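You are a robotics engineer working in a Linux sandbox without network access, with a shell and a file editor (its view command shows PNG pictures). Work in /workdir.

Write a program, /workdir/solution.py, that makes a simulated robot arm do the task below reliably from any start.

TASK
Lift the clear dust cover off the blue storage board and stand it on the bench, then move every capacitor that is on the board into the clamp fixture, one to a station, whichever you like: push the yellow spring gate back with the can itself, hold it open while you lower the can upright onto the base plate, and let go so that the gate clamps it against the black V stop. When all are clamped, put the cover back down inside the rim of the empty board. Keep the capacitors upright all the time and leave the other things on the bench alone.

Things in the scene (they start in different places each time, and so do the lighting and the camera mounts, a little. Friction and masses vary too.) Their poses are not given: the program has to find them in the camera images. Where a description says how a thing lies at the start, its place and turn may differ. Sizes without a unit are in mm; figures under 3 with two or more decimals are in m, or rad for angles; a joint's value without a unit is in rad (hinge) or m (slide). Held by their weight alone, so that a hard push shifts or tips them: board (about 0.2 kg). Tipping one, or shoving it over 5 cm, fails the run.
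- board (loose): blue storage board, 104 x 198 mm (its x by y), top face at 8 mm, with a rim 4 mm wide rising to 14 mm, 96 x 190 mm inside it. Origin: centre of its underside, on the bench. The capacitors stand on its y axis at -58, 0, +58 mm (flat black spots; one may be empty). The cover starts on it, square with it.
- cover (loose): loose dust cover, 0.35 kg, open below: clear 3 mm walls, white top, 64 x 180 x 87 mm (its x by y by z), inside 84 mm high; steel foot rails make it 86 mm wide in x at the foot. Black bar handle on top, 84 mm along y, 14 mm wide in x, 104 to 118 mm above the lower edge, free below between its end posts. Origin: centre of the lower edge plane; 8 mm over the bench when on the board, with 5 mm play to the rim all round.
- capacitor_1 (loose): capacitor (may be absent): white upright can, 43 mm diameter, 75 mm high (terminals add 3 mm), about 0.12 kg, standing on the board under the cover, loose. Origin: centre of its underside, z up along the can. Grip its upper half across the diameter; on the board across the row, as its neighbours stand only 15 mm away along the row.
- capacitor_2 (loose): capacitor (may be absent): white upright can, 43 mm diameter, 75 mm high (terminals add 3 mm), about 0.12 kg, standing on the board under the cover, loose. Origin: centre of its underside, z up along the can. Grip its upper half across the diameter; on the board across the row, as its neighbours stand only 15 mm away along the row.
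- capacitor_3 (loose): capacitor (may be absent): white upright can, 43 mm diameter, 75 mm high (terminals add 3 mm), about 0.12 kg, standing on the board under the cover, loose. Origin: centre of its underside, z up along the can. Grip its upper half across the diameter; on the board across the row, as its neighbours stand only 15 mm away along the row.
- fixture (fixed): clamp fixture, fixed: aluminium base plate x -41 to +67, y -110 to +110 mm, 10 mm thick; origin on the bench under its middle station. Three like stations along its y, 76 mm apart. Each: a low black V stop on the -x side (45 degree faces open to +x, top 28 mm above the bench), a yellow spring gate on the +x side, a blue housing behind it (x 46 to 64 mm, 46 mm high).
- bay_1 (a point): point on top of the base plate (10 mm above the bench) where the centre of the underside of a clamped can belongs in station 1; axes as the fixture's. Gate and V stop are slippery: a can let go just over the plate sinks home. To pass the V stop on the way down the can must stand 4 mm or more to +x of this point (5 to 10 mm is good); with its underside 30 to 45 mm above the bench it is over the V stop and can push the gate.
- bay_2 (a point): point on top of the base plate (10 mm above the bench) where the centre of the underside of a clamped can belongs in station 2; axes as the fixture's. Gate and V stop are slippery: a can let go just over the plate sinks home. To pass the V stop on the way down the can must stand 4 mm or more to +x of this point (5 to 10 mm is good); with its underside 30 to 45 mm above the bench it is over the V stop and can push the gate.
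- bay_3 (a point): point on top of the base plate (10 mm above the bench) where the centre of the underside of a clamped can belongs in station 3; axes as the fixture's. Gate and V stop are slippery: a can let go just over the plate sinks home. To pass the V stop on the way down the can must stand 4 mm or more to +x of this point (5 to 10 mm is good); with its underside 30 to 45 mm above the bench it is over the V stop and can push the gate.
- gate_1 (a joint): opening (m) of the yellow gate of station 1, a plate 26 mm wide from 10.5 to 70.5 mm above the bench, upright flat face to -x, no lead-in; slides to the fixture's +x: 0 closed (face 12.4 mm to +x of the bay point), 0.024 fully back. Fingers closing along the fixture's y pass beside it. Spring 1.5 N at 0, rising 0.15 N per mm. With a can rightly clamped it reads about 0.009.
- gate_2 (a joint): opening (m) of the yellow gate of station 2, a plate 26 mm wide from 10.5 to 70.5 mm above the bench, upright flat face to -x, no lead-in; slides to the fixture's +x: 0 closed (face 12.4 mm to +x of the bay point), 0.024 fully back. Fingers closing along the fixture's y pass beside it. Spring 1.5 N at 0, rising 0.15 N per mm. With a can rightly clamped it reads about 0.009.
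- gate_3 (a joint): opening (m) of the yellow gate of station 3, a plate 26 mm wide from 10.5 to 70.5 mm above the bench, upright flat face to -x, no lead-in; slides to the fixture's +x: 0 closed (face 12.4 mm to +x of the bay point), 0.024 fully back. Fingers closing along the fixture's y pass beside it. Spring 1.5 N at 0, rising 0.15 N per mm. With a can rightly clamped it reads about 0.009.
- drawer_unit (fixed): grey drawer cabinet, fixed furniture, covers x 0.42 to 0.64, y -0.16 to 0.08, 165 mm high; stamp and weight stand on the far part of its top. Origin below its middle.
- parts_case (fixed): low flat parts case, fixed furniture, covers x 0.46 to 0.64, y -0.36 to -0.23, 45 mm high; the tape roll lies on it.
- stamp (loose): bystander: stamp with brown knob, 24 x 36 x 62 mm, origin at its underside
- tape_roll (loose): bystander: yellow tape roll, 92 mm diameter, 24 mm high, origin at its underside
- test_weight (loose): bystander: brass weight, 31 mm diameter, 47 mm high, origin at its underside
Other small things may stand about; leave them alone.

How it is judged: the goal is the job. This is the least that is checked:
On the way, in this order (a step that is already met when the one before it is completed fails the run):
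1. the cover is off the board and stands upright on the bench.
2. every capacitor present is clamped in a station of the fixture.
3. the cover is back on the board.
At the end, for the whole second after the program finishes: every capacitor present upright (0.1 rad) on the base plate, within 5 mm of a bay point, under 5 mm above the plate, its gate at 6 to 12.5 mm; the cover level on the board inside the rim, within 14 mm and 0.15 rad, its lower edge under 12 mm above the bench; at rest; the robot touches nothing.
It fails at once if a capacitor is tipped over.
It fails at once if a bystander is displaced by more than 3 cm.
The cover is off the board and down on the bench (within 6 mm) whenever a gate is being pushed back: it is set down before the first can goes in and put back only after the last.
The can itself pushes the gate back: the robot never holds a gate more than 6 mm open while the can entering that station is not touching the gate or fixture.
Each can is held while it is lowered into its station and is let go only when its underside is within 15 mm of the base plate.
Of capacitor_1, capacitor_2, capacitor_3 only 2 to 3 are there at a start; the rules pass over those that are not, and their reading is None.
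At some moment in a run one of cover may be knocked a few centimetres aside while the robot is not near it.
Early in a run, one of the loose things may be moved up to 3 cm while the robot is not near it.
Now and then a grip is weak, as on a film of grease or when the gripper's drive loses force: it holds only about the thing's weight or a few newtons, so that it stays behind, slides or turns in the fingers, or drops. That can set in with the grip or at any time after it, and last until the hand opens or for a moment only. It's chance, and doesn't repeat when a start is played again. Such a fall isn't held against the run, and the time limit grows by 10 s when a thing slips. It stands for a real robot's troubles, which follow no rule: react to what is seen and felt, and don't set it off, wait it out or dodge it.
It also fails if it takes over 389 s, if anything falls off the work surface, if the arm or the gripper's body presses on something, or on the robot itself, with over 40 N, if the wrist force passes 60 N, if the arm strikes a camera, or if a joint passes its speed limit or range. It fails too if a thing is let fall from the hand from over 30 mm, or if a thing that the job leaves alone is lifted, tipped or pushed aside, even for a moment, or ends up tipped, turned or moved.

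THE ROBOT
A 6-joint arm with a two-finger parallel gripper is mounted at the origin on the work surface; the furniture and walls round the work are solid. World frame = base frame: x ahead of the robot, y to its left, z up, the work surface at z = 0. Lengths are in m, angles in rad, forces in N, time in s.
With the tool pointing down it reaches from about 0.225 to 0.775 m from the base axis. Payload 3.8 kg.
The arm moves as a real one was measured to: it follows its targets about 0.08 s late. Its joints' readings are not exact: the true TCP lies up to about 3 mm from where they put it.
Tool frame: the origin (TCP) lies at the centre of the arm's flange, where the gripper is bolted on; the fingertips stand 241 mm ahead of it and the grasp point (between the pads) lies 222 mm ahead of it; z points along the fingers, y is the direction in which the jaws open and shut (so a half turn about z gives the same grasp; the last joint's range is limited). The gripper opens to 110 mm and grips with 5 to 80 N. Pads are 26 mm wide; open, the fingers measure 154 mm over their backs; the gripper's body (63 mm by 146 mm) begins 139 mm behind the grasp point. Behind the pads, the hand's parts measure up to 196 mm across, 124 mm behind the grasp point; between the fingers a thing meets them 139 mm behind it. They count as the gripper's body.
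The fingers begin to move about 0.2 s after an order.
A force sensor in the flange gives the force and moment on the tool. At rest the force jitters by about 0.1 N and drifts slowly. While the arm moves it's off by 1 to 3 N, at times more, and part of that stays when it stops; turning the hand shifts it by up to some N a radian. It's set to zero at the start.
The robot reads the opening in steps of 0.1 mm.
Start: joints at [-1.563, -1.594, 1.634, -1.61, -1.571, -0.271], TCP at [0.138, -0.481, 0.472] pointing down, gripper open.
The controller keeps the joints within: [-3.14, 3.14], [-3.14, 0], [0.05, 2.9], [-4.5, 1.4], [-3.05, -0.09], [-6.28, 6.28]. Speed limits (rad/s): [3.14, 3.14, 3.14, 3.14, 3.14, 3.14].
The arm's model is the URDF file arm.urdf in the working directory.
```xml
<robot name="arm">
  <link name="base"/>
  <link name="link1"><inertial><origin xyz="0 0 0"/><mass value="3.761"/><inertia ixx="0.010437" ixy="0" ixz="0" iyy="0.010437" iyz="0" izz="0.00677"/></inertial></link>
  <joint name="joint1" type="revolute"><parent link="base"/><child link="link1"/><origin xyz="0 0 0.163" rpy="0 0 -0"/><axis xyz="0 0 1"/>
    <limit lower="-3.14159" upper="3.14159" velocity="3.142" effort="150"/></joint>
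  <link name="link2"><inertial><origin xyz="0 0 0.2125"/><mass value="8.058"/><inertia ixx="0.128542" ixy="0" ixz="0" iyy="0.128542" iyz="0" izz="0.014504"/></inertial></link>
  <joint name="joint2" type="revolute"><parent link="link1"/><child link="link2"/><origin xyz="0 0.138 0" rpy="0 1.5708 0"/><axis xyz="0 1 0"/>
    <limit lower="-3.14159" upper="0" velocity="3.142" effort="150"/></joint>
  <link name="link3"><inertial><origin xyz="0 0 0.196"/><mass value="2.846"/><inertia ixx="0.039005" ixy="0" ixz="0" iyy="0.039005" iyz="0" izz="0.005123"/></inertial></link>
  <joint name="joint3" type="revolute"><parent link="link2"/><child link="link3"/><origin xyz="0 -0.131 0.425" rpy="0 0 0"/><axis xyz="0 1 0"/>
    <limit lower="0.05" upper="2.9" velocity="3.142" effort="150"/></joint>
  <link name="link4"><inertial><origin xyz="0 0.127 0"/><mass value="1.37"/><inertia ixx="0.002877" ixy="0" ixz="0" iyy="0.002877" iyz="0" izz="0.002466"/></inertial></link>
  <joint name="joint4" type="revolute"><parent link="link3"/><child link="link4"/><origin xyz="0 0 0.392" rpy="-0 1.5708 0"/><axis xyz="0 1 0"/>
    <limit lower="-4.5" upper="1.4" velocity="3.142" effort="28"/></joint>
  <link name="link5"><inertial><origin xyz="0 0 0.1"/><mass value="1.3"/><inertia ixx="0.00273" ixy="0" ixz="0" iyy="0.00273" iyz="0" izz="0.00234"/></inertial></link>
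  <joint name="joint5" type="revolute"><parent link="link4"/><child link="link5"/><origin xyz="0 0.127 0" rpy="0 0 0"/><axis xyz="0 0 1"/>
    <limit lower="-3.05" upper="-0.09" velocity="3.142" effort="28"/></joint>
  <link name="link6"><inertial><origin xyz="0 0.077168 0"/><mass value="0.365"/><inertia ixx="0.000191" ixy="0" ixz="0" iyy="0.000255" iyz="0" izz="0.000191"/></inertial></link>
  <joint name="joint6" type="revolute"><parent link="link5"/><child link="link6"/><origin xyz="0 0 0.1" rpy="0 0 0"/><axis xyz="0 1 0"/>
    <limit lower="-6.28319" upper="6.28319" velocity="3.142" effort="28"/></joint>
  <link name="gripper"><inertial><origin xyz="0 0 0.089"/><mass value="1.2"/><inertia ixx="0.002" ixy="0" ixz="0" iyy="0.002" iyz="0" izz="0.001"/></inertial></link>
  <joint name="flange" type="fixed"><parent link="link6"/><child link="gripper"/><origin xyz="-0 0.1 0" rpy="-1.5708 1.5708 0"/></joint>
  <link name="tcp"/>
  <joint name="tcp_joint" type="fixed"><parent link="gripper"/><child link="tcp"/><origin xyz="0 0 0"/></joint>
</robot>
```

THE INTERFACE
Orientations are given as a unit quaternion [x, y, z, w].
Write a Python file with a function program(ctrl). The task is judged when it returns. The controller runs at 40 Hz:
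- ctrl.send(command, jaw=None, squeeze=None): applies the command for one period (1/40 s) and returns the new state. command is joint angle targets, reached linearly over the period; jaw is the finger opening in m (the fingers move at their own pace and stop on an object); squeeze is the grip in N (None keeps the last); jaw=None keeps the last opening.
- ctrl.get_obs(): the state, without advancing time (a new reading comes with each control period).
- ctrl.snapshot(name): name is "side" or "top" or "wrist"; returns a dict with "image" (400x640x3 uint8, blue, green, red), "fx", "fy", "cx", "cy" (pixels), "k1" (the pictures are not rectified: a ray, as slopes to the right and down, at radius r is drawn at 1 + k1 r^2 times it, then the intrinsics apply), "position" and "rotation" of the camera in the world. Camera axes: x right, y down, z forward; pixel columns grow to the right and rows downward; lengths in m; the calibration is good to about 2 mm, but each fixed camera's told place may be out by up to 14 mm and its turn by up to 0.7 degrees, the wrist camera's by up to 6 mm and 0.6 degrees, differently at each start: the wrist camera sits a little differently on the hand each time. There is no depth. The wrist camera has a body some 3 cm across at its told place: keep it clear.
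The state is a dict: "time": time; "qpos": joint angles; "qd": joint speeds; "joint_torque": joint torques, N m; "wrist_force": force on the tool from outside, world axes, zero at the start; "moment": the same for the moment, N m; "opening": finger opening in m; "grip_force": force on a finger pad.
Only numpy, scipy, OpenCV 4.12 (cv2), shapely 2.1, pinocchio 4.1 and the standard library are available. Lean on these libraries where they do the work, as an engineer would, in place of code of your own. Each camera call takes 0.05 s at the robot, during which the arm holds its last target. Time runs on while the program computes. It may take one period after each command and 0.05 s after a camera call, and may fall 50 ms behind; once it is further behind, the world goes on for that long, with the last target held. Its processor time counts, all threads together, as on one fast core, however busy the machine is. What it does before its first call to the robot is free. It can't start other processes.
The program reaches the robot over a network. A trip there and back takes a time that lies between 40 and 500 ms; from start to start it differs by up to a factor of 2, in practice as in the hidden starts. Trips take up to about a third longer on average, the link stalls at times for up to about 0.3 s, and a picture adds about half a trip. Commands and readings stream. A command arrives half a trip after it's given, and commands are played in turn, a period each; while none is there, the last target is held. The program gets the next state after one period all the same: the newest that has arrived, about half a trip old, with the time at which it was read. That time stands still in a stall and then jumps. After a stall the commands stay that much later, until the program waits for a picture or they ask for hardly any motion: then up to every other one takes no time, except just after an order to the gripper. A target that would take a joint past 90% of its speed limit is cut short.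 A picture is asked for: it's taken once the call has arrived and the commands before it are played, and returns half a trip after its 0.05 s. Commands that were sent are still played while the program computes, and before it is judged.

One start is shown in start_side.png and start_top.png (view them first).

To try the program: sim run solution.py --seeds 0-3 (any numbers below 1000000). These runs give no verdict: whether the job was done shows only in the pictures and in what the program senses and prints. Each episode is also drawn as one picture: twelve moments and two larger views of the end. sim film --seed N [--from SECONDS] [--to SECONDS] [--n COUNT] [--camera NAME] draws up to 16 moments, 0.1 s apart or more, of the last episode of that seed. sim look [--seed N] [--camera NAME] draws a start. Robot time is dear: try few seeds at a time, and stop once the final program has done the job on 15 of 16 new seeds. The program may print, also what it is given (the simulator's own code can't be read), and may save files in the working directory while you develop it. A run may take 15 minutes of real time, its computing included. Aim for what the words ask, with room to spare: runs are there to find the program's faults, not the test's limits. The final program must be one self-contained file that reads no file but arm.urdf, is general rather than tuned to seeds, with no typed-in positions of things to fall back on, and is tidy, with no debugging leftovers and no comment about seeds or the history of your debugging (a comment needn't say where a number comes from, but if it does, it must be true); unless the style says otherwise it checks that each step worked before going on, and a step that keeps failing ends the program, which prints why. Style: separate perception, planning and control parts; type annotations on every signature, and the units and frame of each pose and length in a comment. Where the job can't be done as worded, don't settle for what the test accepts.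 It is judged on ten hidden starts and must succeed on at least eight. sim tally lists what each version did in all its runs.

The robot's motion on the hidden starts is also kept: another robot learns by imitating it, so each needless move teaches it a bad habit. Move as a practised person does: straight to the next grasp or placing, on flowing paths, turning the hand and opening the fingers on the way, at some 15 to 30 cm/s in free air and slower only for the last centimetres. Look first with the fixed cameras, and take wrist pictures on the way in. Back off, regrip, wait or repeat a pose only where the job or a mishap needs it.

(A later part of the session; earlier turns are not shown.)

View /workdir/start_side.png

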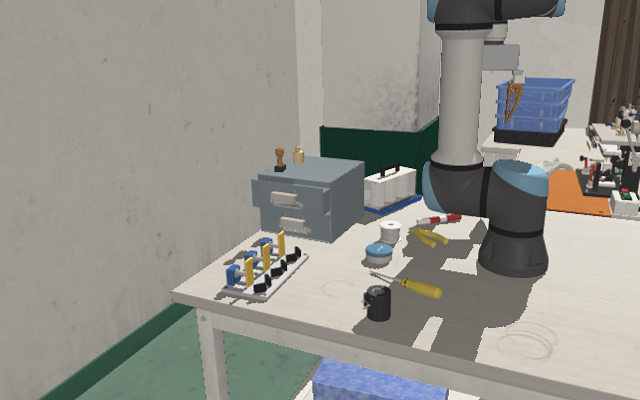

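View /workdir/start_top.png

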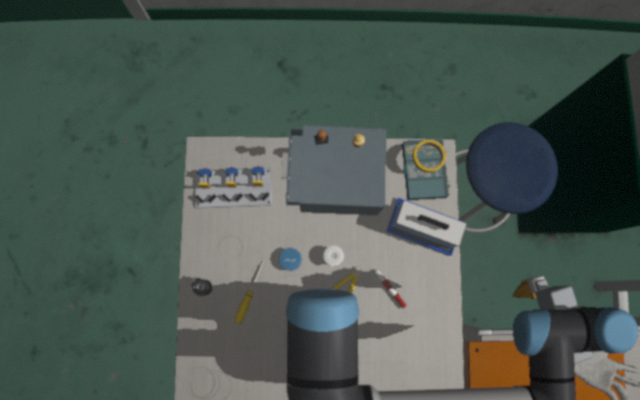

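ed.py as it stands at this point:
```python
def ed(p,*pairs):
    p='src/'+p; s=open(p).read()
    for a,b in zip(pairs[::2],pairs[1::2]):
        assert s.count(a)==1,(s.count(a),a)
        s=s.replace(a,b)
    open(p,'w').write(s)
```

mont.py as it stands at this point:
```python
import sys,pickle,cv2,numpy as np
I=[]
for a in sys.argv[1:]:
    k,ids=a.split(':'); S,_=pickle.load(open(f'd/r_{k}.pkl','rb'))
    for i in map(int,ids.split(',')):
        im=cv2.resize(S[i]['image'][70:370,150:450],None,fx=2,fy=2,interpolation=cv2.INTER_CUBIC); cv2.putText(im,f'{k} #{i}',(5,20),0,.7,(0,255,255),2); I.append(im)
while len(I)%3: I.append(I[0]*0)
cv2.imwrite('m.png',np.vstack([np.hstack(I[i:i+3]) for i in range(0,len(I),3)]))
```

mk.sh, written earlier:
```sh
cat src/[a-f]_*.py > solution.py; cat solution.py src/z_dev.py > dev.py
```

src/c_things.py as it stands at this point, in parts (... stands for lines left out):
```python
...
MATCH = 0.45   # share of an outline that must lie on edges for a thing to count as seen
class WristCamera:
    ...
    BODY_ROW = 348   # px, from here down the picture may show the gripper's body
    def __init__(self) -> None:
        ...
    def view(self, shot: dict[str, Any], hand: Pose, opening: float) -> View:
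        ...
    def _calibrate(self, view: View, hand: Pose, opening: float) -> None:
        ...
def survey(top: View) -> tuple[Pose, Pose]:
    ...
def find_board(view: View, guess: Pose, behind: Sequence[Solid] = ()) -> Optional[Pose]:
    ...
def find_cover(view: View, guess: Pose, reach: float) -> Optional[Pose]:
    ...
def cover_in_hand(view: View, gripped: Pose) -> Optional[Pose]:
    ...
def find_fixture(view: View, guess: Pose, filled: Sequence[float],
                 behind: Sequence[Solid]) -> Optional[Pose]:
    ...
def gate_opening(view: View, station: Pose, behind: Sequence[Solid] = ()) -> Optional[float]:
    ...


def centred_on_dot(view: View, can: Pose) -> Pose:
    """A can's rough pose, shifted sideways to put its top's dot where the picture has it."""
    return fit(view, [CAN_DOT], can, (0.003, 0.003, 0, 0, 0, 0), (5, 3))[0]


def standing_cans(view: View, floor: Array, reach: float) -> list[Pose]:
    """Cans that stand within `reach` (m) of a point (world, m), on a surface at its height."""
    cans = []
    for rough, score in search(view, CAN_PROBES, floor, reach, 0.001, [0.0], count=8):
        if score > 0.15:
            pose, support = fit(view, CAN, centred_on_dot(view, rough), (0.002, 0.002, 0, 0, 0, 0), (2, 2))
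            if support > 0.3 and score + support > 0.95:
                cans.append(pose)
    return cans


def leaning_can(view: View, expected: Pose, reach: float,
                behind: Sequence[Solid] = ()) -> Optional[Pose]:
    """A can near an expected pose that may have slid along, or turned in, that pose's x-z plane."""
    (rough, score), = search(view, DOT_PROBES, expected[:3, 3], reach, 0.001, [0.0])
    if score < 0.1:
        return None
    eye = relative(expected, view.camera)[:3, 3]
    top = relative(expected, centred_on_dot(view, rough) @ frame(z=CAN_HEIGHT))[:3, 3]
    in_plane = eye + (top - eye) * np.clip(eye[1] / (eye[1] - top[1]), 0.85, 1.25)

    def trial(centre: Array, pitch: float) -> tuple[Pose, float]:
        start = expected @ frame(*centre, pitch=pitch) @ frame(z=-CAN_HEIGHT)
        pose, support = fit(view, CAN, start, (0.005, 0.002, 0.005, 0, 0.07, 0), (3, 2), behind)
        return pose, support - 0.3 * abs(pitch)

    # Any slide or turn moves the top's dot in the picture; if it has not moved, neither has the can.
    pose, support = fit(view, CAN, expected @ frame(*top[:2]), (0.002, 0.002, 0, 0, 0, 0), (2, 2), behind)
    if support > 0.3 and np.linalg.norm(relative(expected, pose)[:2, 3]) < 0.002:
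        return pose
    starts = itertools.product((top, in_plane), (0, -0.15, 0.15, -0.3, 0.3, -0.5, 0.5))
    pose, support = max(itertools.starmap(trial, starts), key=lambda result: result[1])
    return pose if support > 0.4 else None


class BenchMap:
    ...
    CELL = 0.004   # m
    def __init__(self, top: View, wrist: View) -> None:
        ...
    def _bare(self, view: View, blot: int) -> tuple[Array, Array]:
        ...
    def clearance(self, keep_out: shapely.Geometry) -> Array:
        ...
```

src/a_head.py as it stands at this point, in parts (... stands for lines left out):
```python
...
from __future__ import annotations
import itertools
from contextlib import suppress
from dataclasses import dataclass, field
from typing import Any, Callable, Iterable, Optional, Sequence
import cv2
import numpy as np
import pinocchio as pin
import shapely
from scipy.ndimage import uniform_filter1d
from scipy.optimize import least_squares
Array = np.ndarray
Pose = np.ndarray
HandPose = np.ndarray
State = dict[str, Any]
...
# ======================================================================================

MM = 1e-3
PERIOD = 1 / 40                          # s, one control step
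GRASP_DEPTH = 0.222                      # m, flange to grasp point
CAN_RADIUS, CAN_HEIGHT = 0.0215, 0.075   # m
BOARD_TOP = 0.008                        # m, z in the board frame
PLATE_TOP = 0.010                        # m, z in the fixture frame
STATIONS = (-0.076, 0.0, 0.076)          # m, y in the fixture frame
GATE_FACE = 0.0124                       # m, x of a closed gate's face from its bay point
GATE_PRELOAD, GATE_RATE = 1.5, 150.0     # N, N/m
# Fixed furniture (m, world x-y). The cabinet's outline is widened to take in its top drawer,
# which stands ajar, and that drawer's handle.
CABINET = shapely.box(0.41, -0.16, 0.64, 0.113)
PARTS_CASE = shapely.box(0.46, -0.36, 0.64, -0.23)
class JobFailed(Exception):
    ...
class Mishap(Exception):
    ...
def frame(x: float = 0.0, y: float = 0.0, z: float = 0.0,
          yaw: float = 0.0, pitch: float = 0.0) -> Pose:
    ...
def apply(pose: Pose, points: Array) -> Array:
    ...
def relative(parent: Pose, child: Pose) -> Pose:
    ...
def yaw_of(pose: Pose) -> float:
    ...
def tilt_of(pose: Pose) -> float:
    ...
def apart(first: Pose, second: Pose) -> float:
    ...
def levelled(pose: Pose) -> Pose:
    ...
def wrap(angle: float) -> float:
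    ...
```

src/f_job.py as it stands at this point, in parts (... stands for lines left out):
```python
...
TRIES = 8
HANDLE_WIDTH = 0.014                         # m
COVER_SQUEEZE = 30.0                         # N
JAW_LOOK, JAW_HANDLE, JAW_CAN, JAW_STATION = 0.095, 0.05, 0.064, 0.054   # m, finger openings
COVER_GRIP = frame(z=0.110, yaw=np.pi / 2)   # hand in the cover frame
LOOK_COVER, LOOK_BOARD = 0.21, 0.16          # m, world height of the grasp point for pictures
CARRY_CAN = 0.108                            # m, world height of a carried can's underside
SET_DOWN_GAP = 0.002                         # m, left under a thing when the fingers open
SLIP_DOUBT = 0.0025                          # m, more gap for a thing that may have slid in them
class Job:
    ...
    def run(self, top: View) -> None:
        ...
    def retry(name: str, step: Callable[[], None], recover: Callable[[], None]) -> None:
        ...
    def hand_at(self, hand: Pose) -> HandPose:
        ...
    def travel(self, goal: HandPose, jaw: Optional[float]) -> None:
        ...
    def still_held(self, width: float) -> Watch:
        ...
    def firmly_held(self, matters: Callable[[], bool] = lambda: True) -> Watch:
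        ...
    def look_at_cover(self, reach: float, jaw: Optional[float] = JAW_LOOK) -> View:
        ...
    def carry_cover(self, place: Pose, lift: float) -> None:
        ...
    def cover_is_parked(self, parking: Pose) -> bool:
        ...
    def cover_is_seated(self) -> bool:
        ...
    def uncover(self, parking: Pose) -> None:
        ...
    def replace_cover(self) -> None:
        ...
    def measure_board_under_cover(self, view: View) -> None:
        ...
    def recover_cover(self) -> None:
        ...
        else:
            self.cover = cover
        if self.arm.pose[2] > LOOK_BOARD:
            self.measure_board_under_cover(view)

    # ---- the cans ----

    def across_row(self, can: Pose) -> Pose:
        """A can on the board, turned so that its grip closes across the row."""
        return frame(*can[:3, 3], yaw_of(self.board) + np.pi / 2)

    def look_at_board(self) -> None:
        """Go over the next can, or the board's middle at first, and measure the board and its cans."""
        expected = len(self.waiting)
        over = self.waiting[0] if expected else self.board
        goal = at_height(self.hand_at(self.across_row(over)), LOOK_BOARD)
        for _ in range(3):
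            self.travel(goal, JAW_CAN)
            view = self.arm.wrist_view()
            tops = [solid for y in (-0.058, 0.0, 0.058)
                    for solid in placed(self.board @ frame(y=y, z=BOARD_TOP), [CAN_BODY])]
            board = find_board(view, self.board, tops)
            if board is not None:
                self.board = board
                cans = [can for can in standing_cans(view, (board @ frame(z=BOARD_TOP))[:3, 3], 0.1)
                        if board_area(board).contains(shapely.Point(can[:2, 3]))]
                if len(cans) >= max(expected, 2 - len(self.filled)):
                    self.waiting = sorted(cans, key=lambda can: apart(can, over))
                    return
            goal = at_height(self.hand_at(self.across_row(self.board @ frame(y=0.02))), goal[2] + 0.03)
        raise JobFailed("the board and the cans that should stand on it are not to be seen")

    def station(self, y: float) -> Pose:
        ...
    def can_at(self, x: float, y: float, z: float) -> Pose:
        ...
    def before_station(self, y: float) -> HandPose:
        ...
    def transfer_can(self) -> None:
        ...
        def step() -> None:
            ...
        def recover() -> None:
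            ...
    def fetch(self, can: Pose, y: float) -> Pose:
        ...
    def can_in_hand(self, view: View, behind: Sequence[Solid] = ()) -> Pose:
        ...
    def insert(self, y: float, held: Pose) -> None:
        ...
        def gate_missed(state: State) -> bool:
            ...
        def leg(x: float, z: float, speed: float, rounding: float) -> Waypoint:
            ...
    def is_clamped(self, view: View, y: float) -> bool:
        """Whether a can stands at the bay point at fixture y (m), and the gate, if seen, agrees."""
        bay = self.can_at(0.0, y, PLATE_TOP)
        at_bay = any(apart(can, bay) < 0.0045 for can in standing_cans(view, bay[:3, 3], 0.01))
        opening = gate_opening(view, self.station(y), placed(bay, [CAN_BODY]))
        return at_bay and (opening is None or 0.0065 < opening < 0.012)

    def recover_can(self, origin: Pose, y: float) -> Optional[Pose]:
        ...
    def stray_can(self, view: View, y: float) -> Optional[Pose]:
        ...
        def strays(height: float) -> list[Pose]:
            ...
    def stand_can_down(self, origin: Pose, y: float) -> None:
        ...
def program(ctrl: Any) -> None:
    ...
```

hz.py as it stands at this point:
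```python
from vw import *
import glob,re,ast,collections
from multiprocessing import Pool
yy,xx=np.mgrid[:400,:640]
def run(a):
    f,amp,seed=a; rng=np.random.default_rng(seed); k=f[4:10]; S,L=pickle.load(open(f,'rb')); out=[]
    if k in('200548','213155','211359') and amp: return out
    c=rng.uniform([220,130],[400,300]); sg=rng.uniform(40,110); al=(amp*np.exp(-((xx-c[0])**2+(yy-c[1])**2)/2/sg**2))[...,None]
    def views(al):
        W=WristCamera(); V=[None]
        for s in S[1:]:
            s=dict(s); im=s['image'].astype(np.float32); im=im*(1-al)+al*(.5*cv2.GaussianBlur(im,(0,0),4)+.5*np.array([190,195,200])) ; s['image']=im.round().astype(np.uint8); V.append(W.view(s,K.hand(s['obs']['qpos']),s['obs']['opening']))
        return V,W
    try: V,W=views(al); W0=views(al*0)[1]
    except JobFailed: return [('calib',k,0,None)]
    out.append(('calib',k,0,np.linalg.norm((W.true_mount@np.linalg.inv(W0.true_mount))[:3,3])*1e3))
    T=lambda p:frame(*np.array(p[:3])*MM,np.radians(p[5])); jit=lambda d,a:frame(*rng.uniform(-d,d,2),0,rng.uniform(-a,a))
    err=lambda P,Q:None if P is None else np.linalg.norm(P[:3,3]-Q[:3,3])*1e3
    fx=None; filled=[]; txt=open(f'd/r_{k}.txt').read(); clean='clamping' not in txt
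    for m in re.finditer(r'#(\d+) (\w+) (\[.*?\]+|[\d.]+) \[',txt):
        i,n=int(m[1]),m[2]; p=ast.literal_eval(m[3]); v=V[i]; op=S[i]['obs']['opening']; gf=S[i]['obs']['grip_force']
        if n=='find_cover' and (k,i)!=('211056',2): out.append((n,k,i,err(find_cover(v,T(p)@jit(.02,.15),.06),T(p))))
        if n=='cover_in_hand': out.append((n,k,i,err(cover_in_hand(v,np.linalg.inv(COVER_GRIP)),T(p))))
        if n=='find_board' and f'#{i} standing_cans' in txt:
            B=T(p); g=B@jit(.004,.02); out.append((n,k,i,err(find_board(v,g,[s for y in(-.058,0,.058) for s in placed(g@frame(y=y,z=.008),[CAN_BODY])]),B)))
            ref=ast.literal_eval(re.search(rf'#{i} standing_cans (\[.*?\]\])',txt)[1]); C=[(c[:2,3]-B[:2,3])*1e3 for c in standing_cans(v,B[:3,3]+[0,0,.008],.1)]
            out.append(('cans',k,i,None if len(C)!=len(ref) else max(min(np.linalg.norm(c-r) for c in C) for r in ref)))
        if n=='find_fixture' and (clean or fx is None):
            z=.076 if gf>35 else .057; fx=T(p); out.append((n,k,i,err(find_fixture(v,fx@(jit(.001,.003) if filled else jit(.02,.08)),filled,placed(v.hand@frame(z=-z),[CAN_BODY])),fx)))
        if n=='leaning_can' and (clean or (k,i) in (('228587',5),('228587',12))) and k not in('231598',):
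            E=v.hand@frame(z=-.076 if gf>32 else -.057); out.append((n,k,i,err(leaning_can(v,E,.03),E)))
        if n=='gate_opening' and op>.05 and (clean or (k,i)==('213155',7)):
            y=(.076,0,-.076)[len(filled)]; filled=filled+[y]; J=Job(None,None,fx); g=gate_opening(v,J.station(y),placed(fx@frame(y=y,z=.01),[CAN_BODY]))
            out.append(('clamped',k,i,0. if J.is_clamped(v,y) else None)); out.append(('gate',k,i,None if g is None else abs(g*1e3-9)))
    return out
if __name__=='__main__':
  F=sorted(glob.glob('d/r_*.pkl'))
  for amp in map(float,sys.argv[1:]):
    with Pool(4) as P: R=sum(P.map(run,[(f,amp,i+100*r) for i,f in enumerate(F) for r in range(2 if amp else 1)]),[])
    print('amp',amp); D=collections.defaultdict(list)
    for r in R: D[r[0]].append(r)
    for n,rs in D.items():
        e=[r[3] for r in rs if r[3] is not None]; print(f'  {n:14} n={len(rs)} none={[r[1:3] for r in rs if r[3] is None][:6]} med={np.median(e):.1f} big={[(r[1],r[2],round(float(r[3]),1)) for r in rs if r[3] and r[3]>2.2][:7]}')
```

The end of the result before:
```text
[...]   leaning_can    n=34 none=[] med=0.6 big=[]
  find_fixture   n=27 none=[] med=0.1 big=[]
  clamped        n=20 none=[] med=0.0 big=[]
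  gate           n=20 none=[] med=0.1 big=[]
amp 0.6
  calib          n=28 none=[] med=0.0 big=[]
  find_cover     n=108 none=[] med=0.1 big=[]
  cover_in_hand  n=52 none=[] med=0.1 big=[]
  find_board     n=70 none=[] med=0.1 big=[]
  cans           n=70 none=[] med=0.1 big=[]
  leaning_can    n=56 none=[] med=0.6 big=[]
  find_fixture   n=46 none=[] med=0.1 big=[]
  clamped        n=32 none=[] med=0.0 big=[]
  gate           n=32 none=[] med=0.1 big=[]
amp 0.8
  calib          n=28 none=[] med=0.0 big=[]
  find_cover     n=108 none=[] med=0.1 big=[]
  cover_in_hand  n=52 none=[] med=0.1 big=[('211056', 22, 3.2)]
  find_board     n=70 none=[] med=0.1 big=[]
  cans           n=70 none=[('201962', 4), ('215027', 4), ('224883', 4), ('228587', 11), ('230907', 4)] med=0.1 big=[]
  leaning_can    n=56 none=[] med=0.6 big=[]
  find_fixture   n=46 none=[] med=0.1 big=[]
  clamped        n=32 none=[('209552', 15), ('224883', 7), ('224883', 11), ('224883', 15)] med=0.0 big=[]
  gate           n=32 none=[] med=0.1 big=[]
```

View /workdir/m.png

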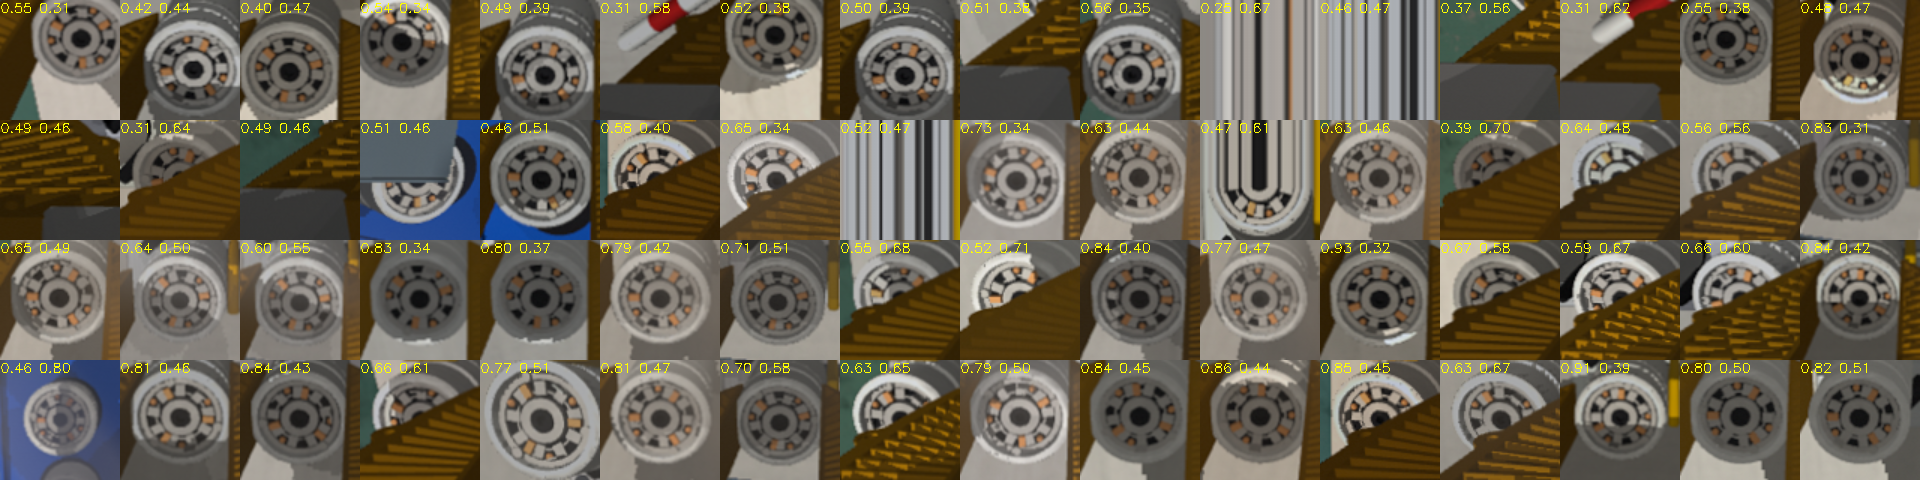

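```bash
cd /workdir; python3 - <<'E'
from ed import ed
s=open('src/c_things.py').read(); a=s.index('def standing_cans'); b=s.index('def leaning_can')
s=s[:a]+'''def standing_cans(view: View, floor: Array, reach: float, likely: Sequence[Pose] = ()) -> list[Pose]:
    """Cans that stand within `reach` (m) of a point (world, m), on a surface at its height.

    At the `likely` poses a good outline is enough, should haze hide the pattern on a can's top.
    """
    candidates = search(view, CAN_PROBES, floor, reach, 0.001, [0.0], count=8)
    cans: list[Pose] = []
    for rough, score in candidates + [(pose, 0.3) for pose in likely]:
        dot = view.project(apply(rough, np.array([0, 0, CAN_HEIGHT])))
        if score > 0.15 and view.shows(dot, view.blocked) and all(apart(rough, c) > 0.025 for c in cans):
            pose, support = fit(view, CAN, centred_on_dot(view, rough), (0.002, 0.002, 0, 0, 0, 0), (2, 2))
            if support > 0.3 and score + support > 0.95:
                cans.append(pose)
    return cans


'''+s[b:]; open('src/c_things.py','w').write(s)
ed('a_head.py','PLATE_TOP = ','SLOTS = (-0.058, 0.0, 0.058)             # m, y in the board frame\nPLATE_TOP = ')
ed('f_job.py','''            tops = [solid for y in (-0.058, 0.0, 0.058)
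                    for solid in placed(self.board @ frame(y=y, z=BOARD_TOP), [CAN_BODY])]
            board = find_board(view, self.board, tops)
''','''            board = find_board(view, self.board, [placed(slot, [CAN_BODY])[0] for slot in self.slots()])
''','''standing_cans(view, (board @ frame(z=BOARD_TOP))[:3, 3], 0.1)''','''standing_cans(view, self.slots()[1][:3, 3], 0.1, self.slots())''',
'''    def across_row(''','''    def slots(self) -> list[Pose]:
        """The places on the board where cans may stand."""
        return [self.board @ frame(y=y, z=BOARD_TOP) for y in SLOTS]

    def across_row(''','standing_cans(view, bay[:3, 3], 0.01))','standing_cans(view, bay[:3, 3], 0.01, [bay]))')
E
sh mk.sh; sed -i 's/standing_cans(v,B\[:3,3\]+\[0,0,.008\],.1)\]/standing_cans(v,B[:3,3]+[0,0,.008],.1,[B@frame(y=y,z=.008) for y in SLOTS])]/' hz.py; OMP_NUM_THREADS=1 python3 hz.py 0 .6 .8; python3 mont.py 213155:4
```

View /workdir/m.png

```text
amp 0.0
  calib          n=17 none=[] med=0.0 big=[]
  find_cover     n=60 none=[] med=0.1 big=[]
  cover_in_hand  n=29 none=[] med=0.1 big=[]
  find_board     n=39 none=[] med=0.1 big=[]
  cans           n=39 none=[('213155', 4)] med=0.1 big=[]
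  leaning_can    n=34 none=[] med=0.6 big=[]
  find_fixture   n=27 none=[] med=0.1 big=[]
  clamped        n=20 none=[] med=0.0 big=[]
  gate           n=20 none=[] med=0.1 big=[]
amp 0.6
  calib          n=28 none=[] med=0.0 big=[]
  find_cover     n=108 none=[] med=0.1 big=[]
  cover_in_hand  n=52 none=[] med=0.1 big=[]
  find_board     n=70 none=[] med=0.1 big=[]
  cans           n=70 none=[] med=0.1 big=[]
  leaning_can    n=56 none=[] med=0.6 big=[]
  find_fixture   n=46 none=[] med=0.1 big=[]
  clamped        n=32 none=[] med=0.0 big=[]
  gate           n=32 none=[] med=0.1 big=[]
amp 0.8
  calib          n=28 none=[] med=0.0 big=[]
  find_cover     n=108 none=[] med=0.1 big=[]
  cover_in_hand  n=52 none=[] med=0.1 big=[('211056', 22, 3.2)]
  find_board     n=70 none=[] med=0.1 big=[]
  cans           n=70 none=[('201962', 4), ('215027', 4), ('224883', 4), ('228587', 11), ('230907', 4)] med=0.1 big=[]
  leaning_can    n=56 none=[] med=0.6 big=[]
  find_fixture   n=46 none=[] med=0.1 big=[]
  clamped        n=32 none=[('209552', 15), ('224883', 7), ('224883', 11), ('224883', 15)] med=0.0 big=[]
  gate           n=32 none=[] med=0.1 big=[]
```

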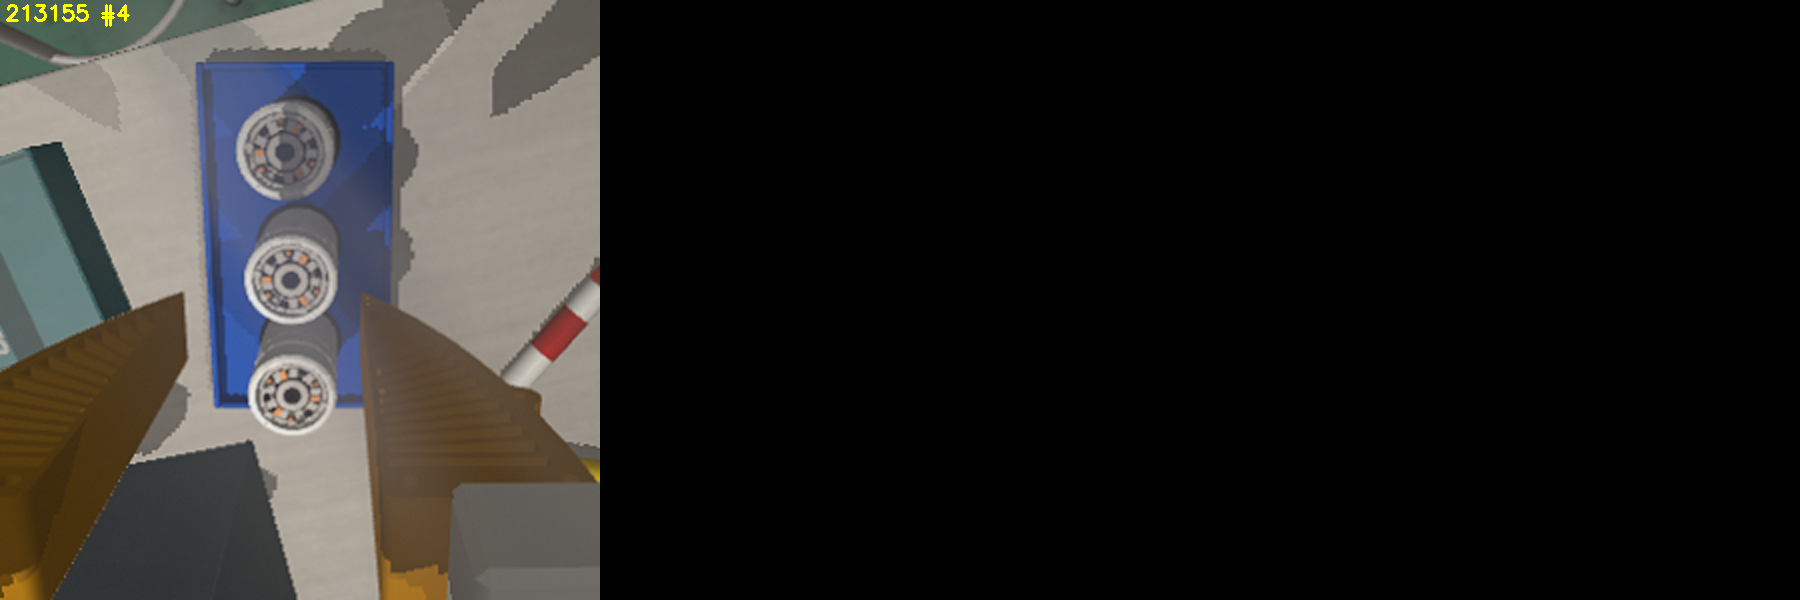

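```bash
cd /workdir && md5sum solution.py && wc -l solution.py && sim run solution.py --seeds 301,303,305 2>&1 | tail -60
```

```bash
cd /workdir && cat solution.py | sed -n 1,520p
```

```text
e07fa121dacb478b68e58c80dd760483  solution.py
1321 solution.py
seed 301: ran (66.38 s, 0.46 s of it while the program computed)
  peaks (forces smoothed over 0.04 s; joint_speed as a share of its limit): {'wrist_N': 4.32, 'joint_speed': 0.45}
  printed:
    putting the cover back: the grip lost its force
    Done: 3 capacitors are clamped and the cover is back.
seed 303: ran (66.89 s, 0.49 s of it while the program computed)
  peaks (forces smoothed over 0.04 s; joint_speed as a share of its limit): {'wrist_N': 6.13, 'joint_speed': 0.39}
  printed:
    Done: 3 capacitors are clamped and the cover is back.
seed 305: ran (60.35 s, 1.16 s of it while the program computed)
  peaks (forces smoothed over 0.04 s; joint_speed as a share of its limit): {'wrist_N': 5.49, 'joint_speed': 0.57}
  printed:
    clamping a can: the can has slid or turned in the fingers
    clamping a can: the grip lost its force
    Done: 2 capacitors are clamped and the cover is back.
seed 301 drawn, picture: /workdir/pics/film_44_301.png
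seed 303 drawn, picture: /workdir/pics/film_44_303.png
seed 305 drawn, picture: /workdir/pics/film_44_305.png
3 run
```

```text
"""Uncover the storage board, clamp its capacitors in the fixture and put the cover back.

Lengths are in m, angles in rad, forces in N and times in s, unless a comment says mm or px.

Frames
  world   the robot's base: x ahead, y left, z up, the bench at z = 0.
  hand    origin at the grasp point, z back along the fingers (up when they point down),
          y along the jaws' travel, x the flange's x (the wrist camera sits on the -x side).
  things  board, cover, fixture and can as in the task's description.

A Pose is a 4x4 matrix that takes points from a thing's frame to the world frame, unless its
comment names another parent. A HandPose is [x, y, z, yaw, pitch] of the hand in the world.
"""
from __future__ import annotations

import itertools
from contextlib import suppress
from dataclasses import dataclass, field
from typing import Any, Callable, Iterable, Optional, Sequence

import cv2
import numpy as np
import pinocchio as pin
import shapely
from scipy.ndimage import uniform_filter1d
from scipy.optimize import least_squares

Array = np.ndarray
Pose = np.ndarray
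HandPose = np.ndarray
State = dict[str, Any]

cv2.setNumThreads(1)

# ======================================================================================
# Dimensions and frames
# ======================================================================================

MM = 1e-3
PERIOD = 1 / 40                          # s, one control step
GRASP_DEPTH = 0.222                      # m, flange to grasp point
CAN_RADIUS, CAN_HEIGHT = 0.0215, 0.075   # m
BOARD_TOP = 0.008                        # m, z in the board frame
SLOTS = (-0.058, 0.0, 0.058)             # m, y in the board frame
PLATE_TOP = 0.010                        # m, z in the fixture frame
STATIONS = (-0.076, 0.0, 0.076)          # m, y in the fixture frame
GATE_FACE = 0.0124                       # m, x of a closed gate's face from its bay point
GATE_PRELOAD, GATE_RATE = 1.5, 150.0     # N, N/m
# Fixed furniture (m, world x-y). The cabinet's outline is widened to take in its top drawer,
# which stands ajar, and that drawer's handle.
CABINET = shapely.box(0.41, -0.16, 0.64, 0.113)
PARTS_CASE = shapely.box(0.46, -0.36, 0.64, -0.23)


class JobFailed(Exception):
    """The job cannot go on; the message says why."""


class Mishap(Exception):
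    """A step did not work and may be tried again; the message says what was noticed."""


def frame(x: float = 0.0, y: float = 0.0, z: float = 0.0,
          yaw: float = 0.0, pitch: float = 0.0) -> Pose:
    """Pose shifted by x, y, z (m), then turned about z and about the new y (rad)."""
    rotation = pin.rpy.rpyToMatrix(0.0, float(pitch), float(yaw))
    return pin.SE3(rotation, np.array([x, y, z], float)).homogeneous


def apply(pose: Pose, points: Array) -> Array:
    """Points (..., 3; m) of a frame, expressed in that frame's parent."""
    return points @ pose[:3, :3].T + pose[:3, 3]


def relative(parent: Pose, child: Pose) -> Pose:
    """Pose of `child` in the frame `parent`, both given in the same frame."""
    return np.linalg.solve(parent, child)


def yaw_of(pose: Pose) -> float:
    """Heading (rad) of a frame's x axis in its parent."""
    return float(np.arctan2(pose[1, 0], pose[0, 0]))


def tilt_of(pose: Pose) -> float:
    """Angle (rad) between a frame's z axis and its parent's."""
    return float(np.arccos(np.clip(pose[2, 2], -1.0, 1.0)))


def apart(first: Pose, second: Pose) -> float:
    """Level distance (m) between the origins of two frames."""
    return float(np.linalg.norm(first[:2, 3] - second[:2, 3]))


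def levelled(pose: Pose) -> Pose:
    """The upright pose with the same origin and heading."""
    return frame(*pose[:3, 3], yaw_of(pose))


def wrap(angle: float) -> float:
    """The equivalent of an angle (rad) that lies within half a turn of zero."""
    return (angle + np.pi) % (2 * np.pi) - np.pi


# ======================================================================================
# Perception: shapes
# ======================================================================================

@dataclass(frozen=True)
class Solid:
    """A convex part whose outline shows in a picture."""
    colour: str       # what sets it off from its background, see View.likeness
    vertices: Array   # (n, 3) m, in its thing's frame


@dataclass(frozen=True)
class Probe:
    """Two sets of points in one level plane, the first richer in a colour than the second."""
    colour: str
    z: float          # m, in the thing's frame
    inside: Array     # (n, 2) m, x-y in the thing's frame
    outside: Array    # (m, 2) m, x-y in the thing's frame


def grid(*axes: Iterable[float]) -> Array:
    """Every combination of the given coordinates (mm), as points in m."""
    return np.array(list(itertools.product(*axes)), float) * MM


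def ring(radius: float, count: int) -> Array:
    """Points (count, 2; m) round a circle of the given radius (mm)."""
    angles = np.arange(count) * 2 * np.pi / count
    return radius * MM * np.c_[np.cos(angles), np.sin(angles)]


def block(colour: str, x: Sequence[float], y: Sequence[float], z: Sequence[float],
          rounding: float = 0.0) -> Solid:
    """A box between the given bounds (mm) with its edges rounded (mm)."""
    corners = grid(x, y, z)
    outward = np.sign(corners - corners.mean(axis=0))
    fan = np.vstack([np.eye(3), (1 - np.eye(3)) / np.sqrt(2)])
    vertices = corners[:, None] + outward[:, None] * (fan - 1) * rounding * MM
    return Solid(colour, np.unique(vertices.reshape(-1, 3), axis=0))


def turned(colour: str, *profile: tuple[float, float]) -> Solid:
    """A solid of revolution about z through the given (radius, height) pairs (mm)."""
    return Solid(colour, np.vstack([np.c_[ring(r, 32), np.full(32, z * MM)] for r, z in profile]))


def rings(colour: str, inside: float, outside: float, sectors: int) -> list[Probe]:
    """Probes that compare two circles (radii in mm) on a can's top, sector by sector."""
    count = 12 if inside < 8 else 24
    return [Probe(colour, CAN_HEIGHT, *arcs) for arcs in
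            zip(np.split(ring(inside, count), sectors), np.split(ring(outside, count), sectors))]


def placed(pose: Pose, solids: Iterable[Solid]) -> list[Solid]:
    """The solids of a frame, expressed in that frame's parent."""
    return [Solid(solid.colour, apply(pose, solid.vertices)) for solid in solids]


def fingers(opening: float, profile: Sequence[tuple[float, float]]) -> list[Solid]:
    """Both fingers in the hand frame, for an opening (m) and (thickness, z) pairs (mm)."""
    return [Solid("yellow", MM * np.array([[x, side * (opening / MM / 2 + thickness), z]
                                           for thickness, z in profile for x in (-13, 13)]))
            for side in (-1, 1)]


# Sizes in mm, each in its thing's frame; those the task does not give were judged from pictures.
FINGER_PROFILE = ((0, -19), (1.5, -19), (16, 7), (27.9, 37), (36.3, 67), (0, 97))
FINGER_AND_HOLDER = FINGER_PROFILE + ((62, 105), (62, 140), (0, 140))
BOARD = [block("blue", (-52, 52), (-99, 99), (0, 14))]
COVER = [block("black", (-7, 7), (-42, 42), (104, 118), 4),
         block("white", (-32, 32), (-90, 90), (87, 87))]
COVER_BULK = [block("any", (-32, 32), (-90, 90), (0, 87)),
              block("any", (-43, 43), (-90, 90), (0, 6))]
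CAN_BODY = turned("any", (21.4, 1), (21.4, 71), (21.2, 74))
CAN_DOT = turned("black", (4.2, 74))
CAN = [CAN_DOT, turned("any", (21.2, 74)), CAN_BODY]
GATE = [block("yellow", (12.4, 18.2), (-13, 13), (10.5, 70.5), 2)]
STATION = [block("blue", (46, 64), (-16, 16), (10, 46), 3)] + [
    solid for yaw in (-np.pi / 4, np.pi / 4)
    for solid in placed(frame(yaw=yaw), [block("black", (-29.1, -21.7), (-12.7, 12.7), (10, 28))])]

HANDLE_LINE = (-33, -22, -11, 0, 11, 22, 33)
COVER_PROBES = [Probe("black", 0.112, inside, outside) for side in (-1, 1) for inside, outside in (
    (grid([4 * side], HANDLE_LINE), grid([13 * side], HANDLE_LINE)),
    (grid([-2, 2], [37 * side]), grid([-4, 4], [50 * side])))]
BOARD_PROBES = [
    Probe("blue", 0.011, grid([-48, 48], range(-90, 91, 20)), grid([-58, 58], range(-90, 91, 20))),
    Probe("blue", 0.011, grid([-45, -35, 35, 45], [-95, 95]), grid([-45, -35, 35, 45], [-105, 105]))]
STATION_LINE = np.array(STATIONS) / MM
FIXTURE_PROBES = [
    Probe("blue", 0.040, grid([51, 59], np.add.outer(STATION_LINE, [-11, 0, 11]).ravel()),
          grid([55], [-114, -38, 38, 114])),
    Probe("yellow", 0.055, grid([15], np.add.outer(STATION_LINE, [-9, 0, 9]).ravel()),
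          grid([15], [-114, -38, 38, 114])),
    Probe("black", 0.022, grid([-18], np.add.outer(STATION_LINE, [-18, 18]).ravel()),
          grid([-8, -34], STATION_LINE))]
# A can's top, from the centre out: black dot, white hub, dark groove, copper terminals, white rim.
DOT_PROBES = rings("black", 2, 6, 4) + rings("copper", 11.5, 6, 2)
CAN_PROBES = (rings("black", 2, 6, 4) + rings("white", 6, 8.5, 2)
              + rings("white", 16.5, 12.5, 2) + rings("copper", 12, 17, 1))


# ======================================================================================
# Perception: pictures
# ======================================================================================

def sample(image: Array, pixels: Array) -> Array:
    """Bilinear readings of an image at pixels (n, m, 2; column and row)."""
    return cv2.remap(image, pixels.astype(np.float32), None, cv2.INTER_LINEAR,
                     borderMode=cv2.BORDER_REPLICATE)


class View:
    """One picture, the camera that took it, and a mask of what is known to block it."""

    def __init__(self, shot: dict[str, Any]) -> None:
        self.image = shot["image"].astype(np.float32)
        self.focal = np.array([shot["fx"], shot["fy"]])      # px
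        self.centre = np.array([shot["cx"], shot["cy"]])     # px
        self.k1 = float(shot["k1"])
        self.camera: Pose = pin.XYZQUATToSE3(np.r_[shot["position"], shot["rotation"]]).homogeneous
        self.hand: Pose = np.eye(4)                          # set for wrist pictures
        self.blocked = np.zeros(self.image.shape[:2], np.uint8)
        self._maps: dict[str, Array] = {}

    def project(self, points: Array) -> Array:
        """Pixels (..., 2) at which world points (..., 3; m) are drawn."""
        local = (points - self.camera[:3, 3]) @ self.camera[:3, :3]
        slopes = local[..., :2] / np.maximum(local[..., 2:], 0.01)
        spread = np.minimum((slopes ** 2).sum(axis=-1, keepdims=True), 2.0)
        return slopes * (1 + self.k1 * spread) * self.focal + self.centre

    def likeness(self, colour: str) -> Array:
        """Per pixel, how much of a colour it has; a step of 0.3 is an edge, even through haze."""
        if colour not in self._maps:
            blue, green, red = cv2.split(self.image)
            warmth = (red - blue) / (red + blue + 20)
            if colour == "blue":
                coolness = np.minimum(-warmth, 2 * (blue - green) / (blue + green + 20))
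                value = 2 * np.tanh(np.maximum(coolness, 0) / 0.25)
            elif colour == "yellow":
                value = 2 * np.tanh(np.maximum(warmth, 0) / 0.25)
            elif colour == "copper":
                value = 25 * warmth
            else:
                gain = {"black": -1.0, "white": 5.0, "any": 5.0}[colour]
                value = gain * np.log((blue + green + red) / 3 + 8)
            self._maps[colour] = value
        return self._maps[colour]

    def covered_by(self, solids: Iterable[Solid]) -> Array:
        """Mask of the pixels behind solids (world frame), with a small margin."""
        mask = np.zeros_like(self.blocked)
        for solid in solids:
            hull = cv2.convexHull(self.project(solid.vertices).round().astype(np.int32))
            cv2.fillConvexPoly(mask, hull, 1)
        return cv2.dilate(mask, np.ones((5, 5), np.uint8))

    def shows(self, pixels: Array, hidden: Array) -> Array:
        """Which pixels (..., 2) lie in the picture and are neither blocked nor `hidden`."""
        size = np.array(self.blocked.shape[::-1])
        column, row = np.moveaxis(np.clip(pixels, 0, size - 1).astype(int), -1, 0)
        inside = ((pixels > 2) & (pixels < size - 3)).all(axis=-1)
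        return inside & ((self.blocked | hidden)[row, column] == 0)


def plane(xs: Array, ys: Array, z: float) -> Array:
    """World points (len(xs), len(ys), 3; m) of a grid in a level plane."""
    return np.stack(np.meshgrid(xs, ys, [z], indexing="ij"), axis=-1)[:, :, 0]


def search(view: View, probes: Sequence[Probe], centre: Array, reach: float, step: float,
           yaws: Iterable[float], count: int = 1) -> list[tuple[Pose, float]]:
    """Likeliest upright poses of a thing, 3 cm or more apart, best first, with scores from 0 to 1.

    The origin is tried on a grid (`step`, m) within `reach` (m) of `centre` (world, m).
    """
    extent = max(np.linalg.norm(np.vstack([p.inside, p.outside]), axis=1).max() for p in probes)
    pad, half = int(extent / step) + 2, int(reach / step)
    size = 2 * half + 1
    offsets = np.arange(-half - pad, half + pad + 1) * step
    layers = {(colour, z): sample(view.likeness(colour), view.project(
        plane(centre[0] + offsets, centre[1] + offsets, centre[2] + z)))
        for colour, z in {(p.colour, p.z) for p in probes}}

    def mean_at(probe: Probe, points: Array, yaw: float) -> Array:
        cells = np.rint(points @ frame(yaw=yaw)[:2, :2].T / step).astype(int) + pad
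        layer = layers[probe.colour, probe.z]
        return sum(layer[i:i + size, j:j + size] for i, j in cells) / len(cells)

    best, best_yaw = np.zeros((size, size), np.float32), np.zeros((size, size))
    for yaw in yaws:
        contrast = np.clip([mean_at(p, p.inside, yaw) - mean_at(p, p.outside, yaw)
                            for p in probes], 0, None)
        score = np.tanh(contrast).prod(axis=0) ** (1 / len(probes))
        best_yaw[score > best] = yaw
        best = np.maximum(best, score)
    found = []
    for _ in range(count):
        i, j = np.unravel_index(best.argmax(), best.shape)
        found.append((frame(centre[0] + (i - half) * step, centre[1] + (j - half) * step,
                            centre[2], best_yaw[i, j]), float(best[i, j])))
        cv2.circle(best, (int(j), int(i)), int(0.03 / step), 0.0, -1)
    return found


def outline(view: View, vertices: Array) -> tuple[Array, Array]:
    """World points (n, 3; m) along a solid's outline, and its outward normals in the picture."""
    pixels = view.project(vertices)
    loop = cv2.convexHull(pixels.astype(np.float32), returnPoints=False)[:, 0]
    following = np.roll(loop, -1)
    sides = pixels[following] - pixels[loop]
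    lengths = np.linalg.norm(sides, axis=1) + 1e-9
    ends = np.cumsum(lengths)
    marks = np.linspace(0, ends[-1], int(np.clip(ends[-1] / 3, 24, 160)), endpoint=False)
    side = np.searchsorted(ends, marks, side="right")
    remaining = ((ends[side] - marks) / lengths[side])[:, None]
    points = remaining * vertices[loop[side]] + (1 - remaining) * vertices[following[side]]
    return points, sides[side, ::-1] * [1, -1] / lengths[side, None]


def find_edges(view: View, colour: str, pixels: Array, normals: Array,
               reach: float) -> tuple[Array, Array]:
    """The edge (px) within `reach` (px) of each pixel along its normal, and whether it is distinct."""
    offsets = np.arange(-reach - 1, reach + 1.1, 0.5)
    profile = sample(view.likeness(colour), pixels[:, None] + offsets[:, None] * normals[:, None])
    offsets, drop = offsets[2:-2], profile[:, :-4] - profile[:, 4:]
    if colour == "any":
        drop = np.abs(drop)
    pick = (np.tanh(drop) * np.exp(-0.5 * (offsets / reach) ** 2) + 0.01 * drop).argmax(axis=1)
    edges = pixels + offsets[pick, None] * normals
    across = np.linspace(-1.75, 1.75, 8)
    for _ in range(2):   # Centre each on the even mix of the colours on its two sides.
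        colours = sample(view.image, edges[:, None] + across[:, None] * normals[:, None])
        colours -= colours[:, -1:]
        share = (colours * colours[:, :1]).sum(axis=2) / ((colours[:, :1] ** 2).sum(axis=2) + 1e-6)
        edges = edges + normals * (np.clip(share, 0, 1).sum(axis=1, keepdims=True) / 2 - 2)
    return edges, drop[np.arange(len(pick)), pick] > 0.3


def nudged(pose: Pose, change: Array) -> Pose:
    """A pose shifted (m) and turned (rotation vector, rad) along its own axes."""
    return pose @ pin.SE3(pin.exp3(change[3:]), change[:3]).homogeneous


def fit(view: View, solids: Sequence[Solid], guess: Pose, spread: Sequence[float],
        reaches: Sequence[float] = (6, 3, 2), behind: Iterable[Solid] = ()) -> tuple[Pose, float]:
    """Pose that lays the solids' outlines on the picture's edges, and the share that then match.

    `spread` is the doubt in the guess along (m) and about (rad) its own axes, 0 for none.
    `reaches` (px) narrow the edge search round by round. `behind` (world frame) hides edges.
    """
    scale = np.eye(6)[:, np.flatnonzero(spread)] * np.asarray(spread)[:, None]
    hidden = view.covered_by(behind)
    change, support = np.zeros(scale.shape[1]), 0.0
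    for reach in reaches:
        pose = nudged(guess, scale @ change)
        rows = []
        for solid in placed(pose, solids):
            points, normals = outline(view, solid.vertices)
            pixels = view.project(points)
            edges, distinct = find_edges(view, solid.colour, pixels, normals, reach)
            rows.append(np.c_[points, normals, edges, distinct][view.shows(pixels, hidden)])
        visible = np.vstack(rows)
        matched = visible[visible[:, 7] > 0]
        if len(matched) < 12:
            return pose, 0.0
        points = apply(np.linalg.inv(pose), matched[:, :3])
        noise = max(0.3, reach / 6)   # px

        def misses(trial: Array) -> Array:
            pixels = view.project(apply(nudged(guess, scale @ trial), points))
            return ((pixels - matched[:, 5:7]) * matched[:, 3:5]).sum(axis=1)

        change = least_squares(lambda trial: np.r_[misses(trial) / noise, trial], change,
                               loss="soft_l1" if reach > 3 else "cauchy", ftol=1e-4, max_nfev=15).x
        support = float((np.abs(misses(change)) < 0.7).sum() / len(visible))
    return nudged(guess, scale @ change), support


# ======================================================================================
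# Perception: the things of the job
# ======================================================================================

MATCH = 0.45   # share of an outline that must lie on edges for a thing to count as seen


class WristCamera:
    """Makes views of wrist pictures, correcting the camera's told place by the fingers it sees."""

    BODY_ROW = 348   # px, from here down the picture may show the gripper's body

    def __init__(self) -> None:
        self.told_mount: Optional[Pose] = None   # camera in the hand frame, as told
        self.true_mount: Optional[Pose] = None   # camera in the hand frame, as measured

    def view(self, shot: dict[str, Any], hand: Pose, opening: float) -> View:
        """View of a picture taken at rest, with the hand's pose and opening (m) as read."""
        view = View(shot)
        view.blocked[self.BODY_ROW:] = 1
        if self.true_mount is None:
            self._calibrate(view, hand, opening)
        view.hand = view.camera @ np.linalg.inv(self.told_mount)
        view.camera = view.hand @ self.true_mount
        view.blocked |= view.covered_by(placed(view.hand, fingers(opening, FINGER_AND_HOLDER)))
        return view

    def _calibrate(self, view: View, hand: Pose, opening: float) -> None:
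        self.told_mount = relative(hand, view.camera)
        shape = placed(np.linalg.inv(self.told_mount), fingers(opening, FINGER_PROFILE))
        roots = placed(hand, fingers(opening, ((0, 93), (40, 60), (40, 100), (3, 100))))
        seen, support = fit(view, shape, view.camera, [0.004] * 3 + [0.007] * 3,
                            (22, 12, 6, 3, 2), roots)
        if support < MATCH:
            raise JobFailed("the wrist camera does not see the fingers where they should be")
        self.true_mount = self.told_mount @ relative(seen, view.camera)


def survey(top: View) -> tuple[Pose, Pose]:
    """Rough poses of the covered board and the fixture, from the top camera."""
    centre, reach = np.array([0.3, 0.0, 0.0]), 0.45   # m, world: the bench before the robot
    lid = [Probe(p.colour, p.z + BOARD_TOP, p.inside, p.outside) for p in COVER_PROBES]
    yaws = np.arange(-np.pi / 2, np.pi / 2, 0.09)
    (board, board_score), = search(top, lid + BOARD_PROBES, centre, reach, 0.004, yaws)
    (fixture, fixture_score), = search(top, FIXTURE_PROBES, centre, reach, 0.004,
                                       np.r_[yaws, yaws + np.pi])
    if min(board_score, fixture_score) < 0.3:
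        raise JobFailed("the top camera does not show both the covered board and the fixture")
    return board, fixture


def find_board(view: View, guess: Pose, behind: Sequence[Solid] = ()) -> Optional[Pose]:
    """The board, within a few centimetres of a guess."""
    yaws = yaw_of(guess) + np.linspace(-0.3, 0.3, 13)
    (rough, _), = search(view, BOARD_PROBES, guess[:3, 3], 0.05, 0.002, yaws)
    fits = [fit(view, BOARD, start, (0.005, 0.005, 0, 0, 0, 0.04), behind=behind)
            for start in (guess, rough)]
    pose, support = max(fits, key=lambda result: result[1])
    return pose if support > MATCH else None


def find_cover(view: View, guess: Pose, reach: float) -> Optional[Pose]:
    """The cover, within `reach` (m) of a guess; of its two like headings, the nearer to the guess."""
    yaws = yaw_of(guess) + np.arange(-np.pi / 2, np.pi / 2, 0.07)
    best, best_support = None, MATCH
    for rough, _ in search(view, COVER_PROBES, guess[:3, 3], reach, 0.002, yaws, count=4):
        pose, _ = fit(view, COVER[:1], rough, (0.005, 0.005, 0, 0, 0, 0.05), (9, 5, 3))
        pose, support = fit(view, COVER, pose, (0.003, 0.003, 0.005, 0.02, 0.02, 0.02), (5, 3, 2))
        if support > best_support:
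            best, best_support = pose, support
        if support > 0.7:
            break
    return best


def cover_in_hand(view: View, gripped: Pose) -> Optional[Pose]:
    """The cover in the hand frame, given its pose there when it was gripped."""
    spread = (0.001, 0.004, 0.004, 0.05, 0.01, 0.01)
    pose, support = fit(view, COVER, view.hand @ gripped, spread)
    if support < 0.62:
        for drop, pitch in itertools.product((0, 0.01, 0.02), (0, -0.12, 0.12, -0.25, 0.25)):
            start = view.hand @ frame(z=-drop, pitch=pitch) @ gripped
            pose, support = max((pose, support), fit(view, COVER, start, spread, (8, 4, 2)),
                                key=lambda result: result[1])
    return relative(view.hand, pose) if support > MATCH else None


def find_fixture(view: View, guess: Pose, filled: Sequence[float],
                 behind: Sequence[Solid]) -> Optional[Pose]:
    """The fixture, near a guess; `filled` are the stations (y, m) that already hold a can."""
    shape = [solid for y in STATIONS
             for solid in placed(frame(y=y), STATION if y in filled else STATION + GATE)]
    if not filled:
        yaws = yaw_of(guess) + np.linspace(-0.16, 0.16, 9)
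        (guess, _), = search(view, FIXTURE_PROBES, guess[:3, 3], 0.04, 0.002, yaws)
    cans = [solid for y in filled for solid in placed(guess @ frame(y=y, z=PLATE_TOP), [CAN_BODY])]
    pose, support = fit(view, shape, guess, (0.004, 0.004, 0.002, 0, 0, 0.03),
                        behind=[*behind, *cans])
    return pose if support > MATCH else None


def gate_opening(view: View, station: Pose, behind: Sequence[Solid] = ()) -> Optional[float]:
    """How far (m) the gate is pushed back at a station (the fixture's frame, moved to it), if it shows."""
    fits = [fit(view, GATE, station @ frame(x=x), (0.01, 0, 0, 0, 0, 0), (4, 2), behind)
            for x in (0.002, 0.009, 0.016)]
    pose, support = max(fits, key=lambda result: result[1])
    return float(relative(station, pose)[0, 3]) if support > MATCH else None


def centred_on_dot(view: View, can: Pose) -> Pose:
    """A can's rough pose, shifted sideways to put its top's dot where the picture has it."""
    return fit(view, [CAN_DOT], can, (0.003, 0.003, 0, 0, 0, 0), (5, 3))[0]


def standing_cans(view: View, floor: Array, reach: float, likely: Sequence[Pose] = ()) -> list[Pose]:
    """Cans that stand within `reach` (m) of a point (world, m), on a surface at its height.

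    At the `likely` poses a good outline is enough, should haze hide the pattern on a can's top.
    """
    candidates = search(view, CAN_PROBES, floor, reach, 0.001, [0.0], count=8)
    cans: list[Pose] = []
    for rough, score in candidates + [(pose, 0.3) for pose in likely]:
        dot = view.project(apply(rough, np.array([0, 0, CAN_HEIGHT])))
        if score > 0.15 and view.shows(dot, view.blocked) and all(apart(rough, c) > 0.025 for c in cans):
            pose, support = fit(view, CAN, centred_on_dot(view, rough), (0.002, 0.002, 0, 0, 0, 0), (2, 2))
            if support > 0.3 and score + support > 0.95:
                cans.append(pose)
    return cans


def leaning_can(view: View, expected: Pose, reach: float,
                behind: Sequence[Solid] = ()) -> Optional[Pose]:
    """A can near an expected pose that may have slid along, or turned in, that pose's x-z plane."""
    (rough, score), = search(view, DOT_PROBES, expected[:3, 3], reach, 0.001, [0.0])
    if score < 0.1:
        return None
```

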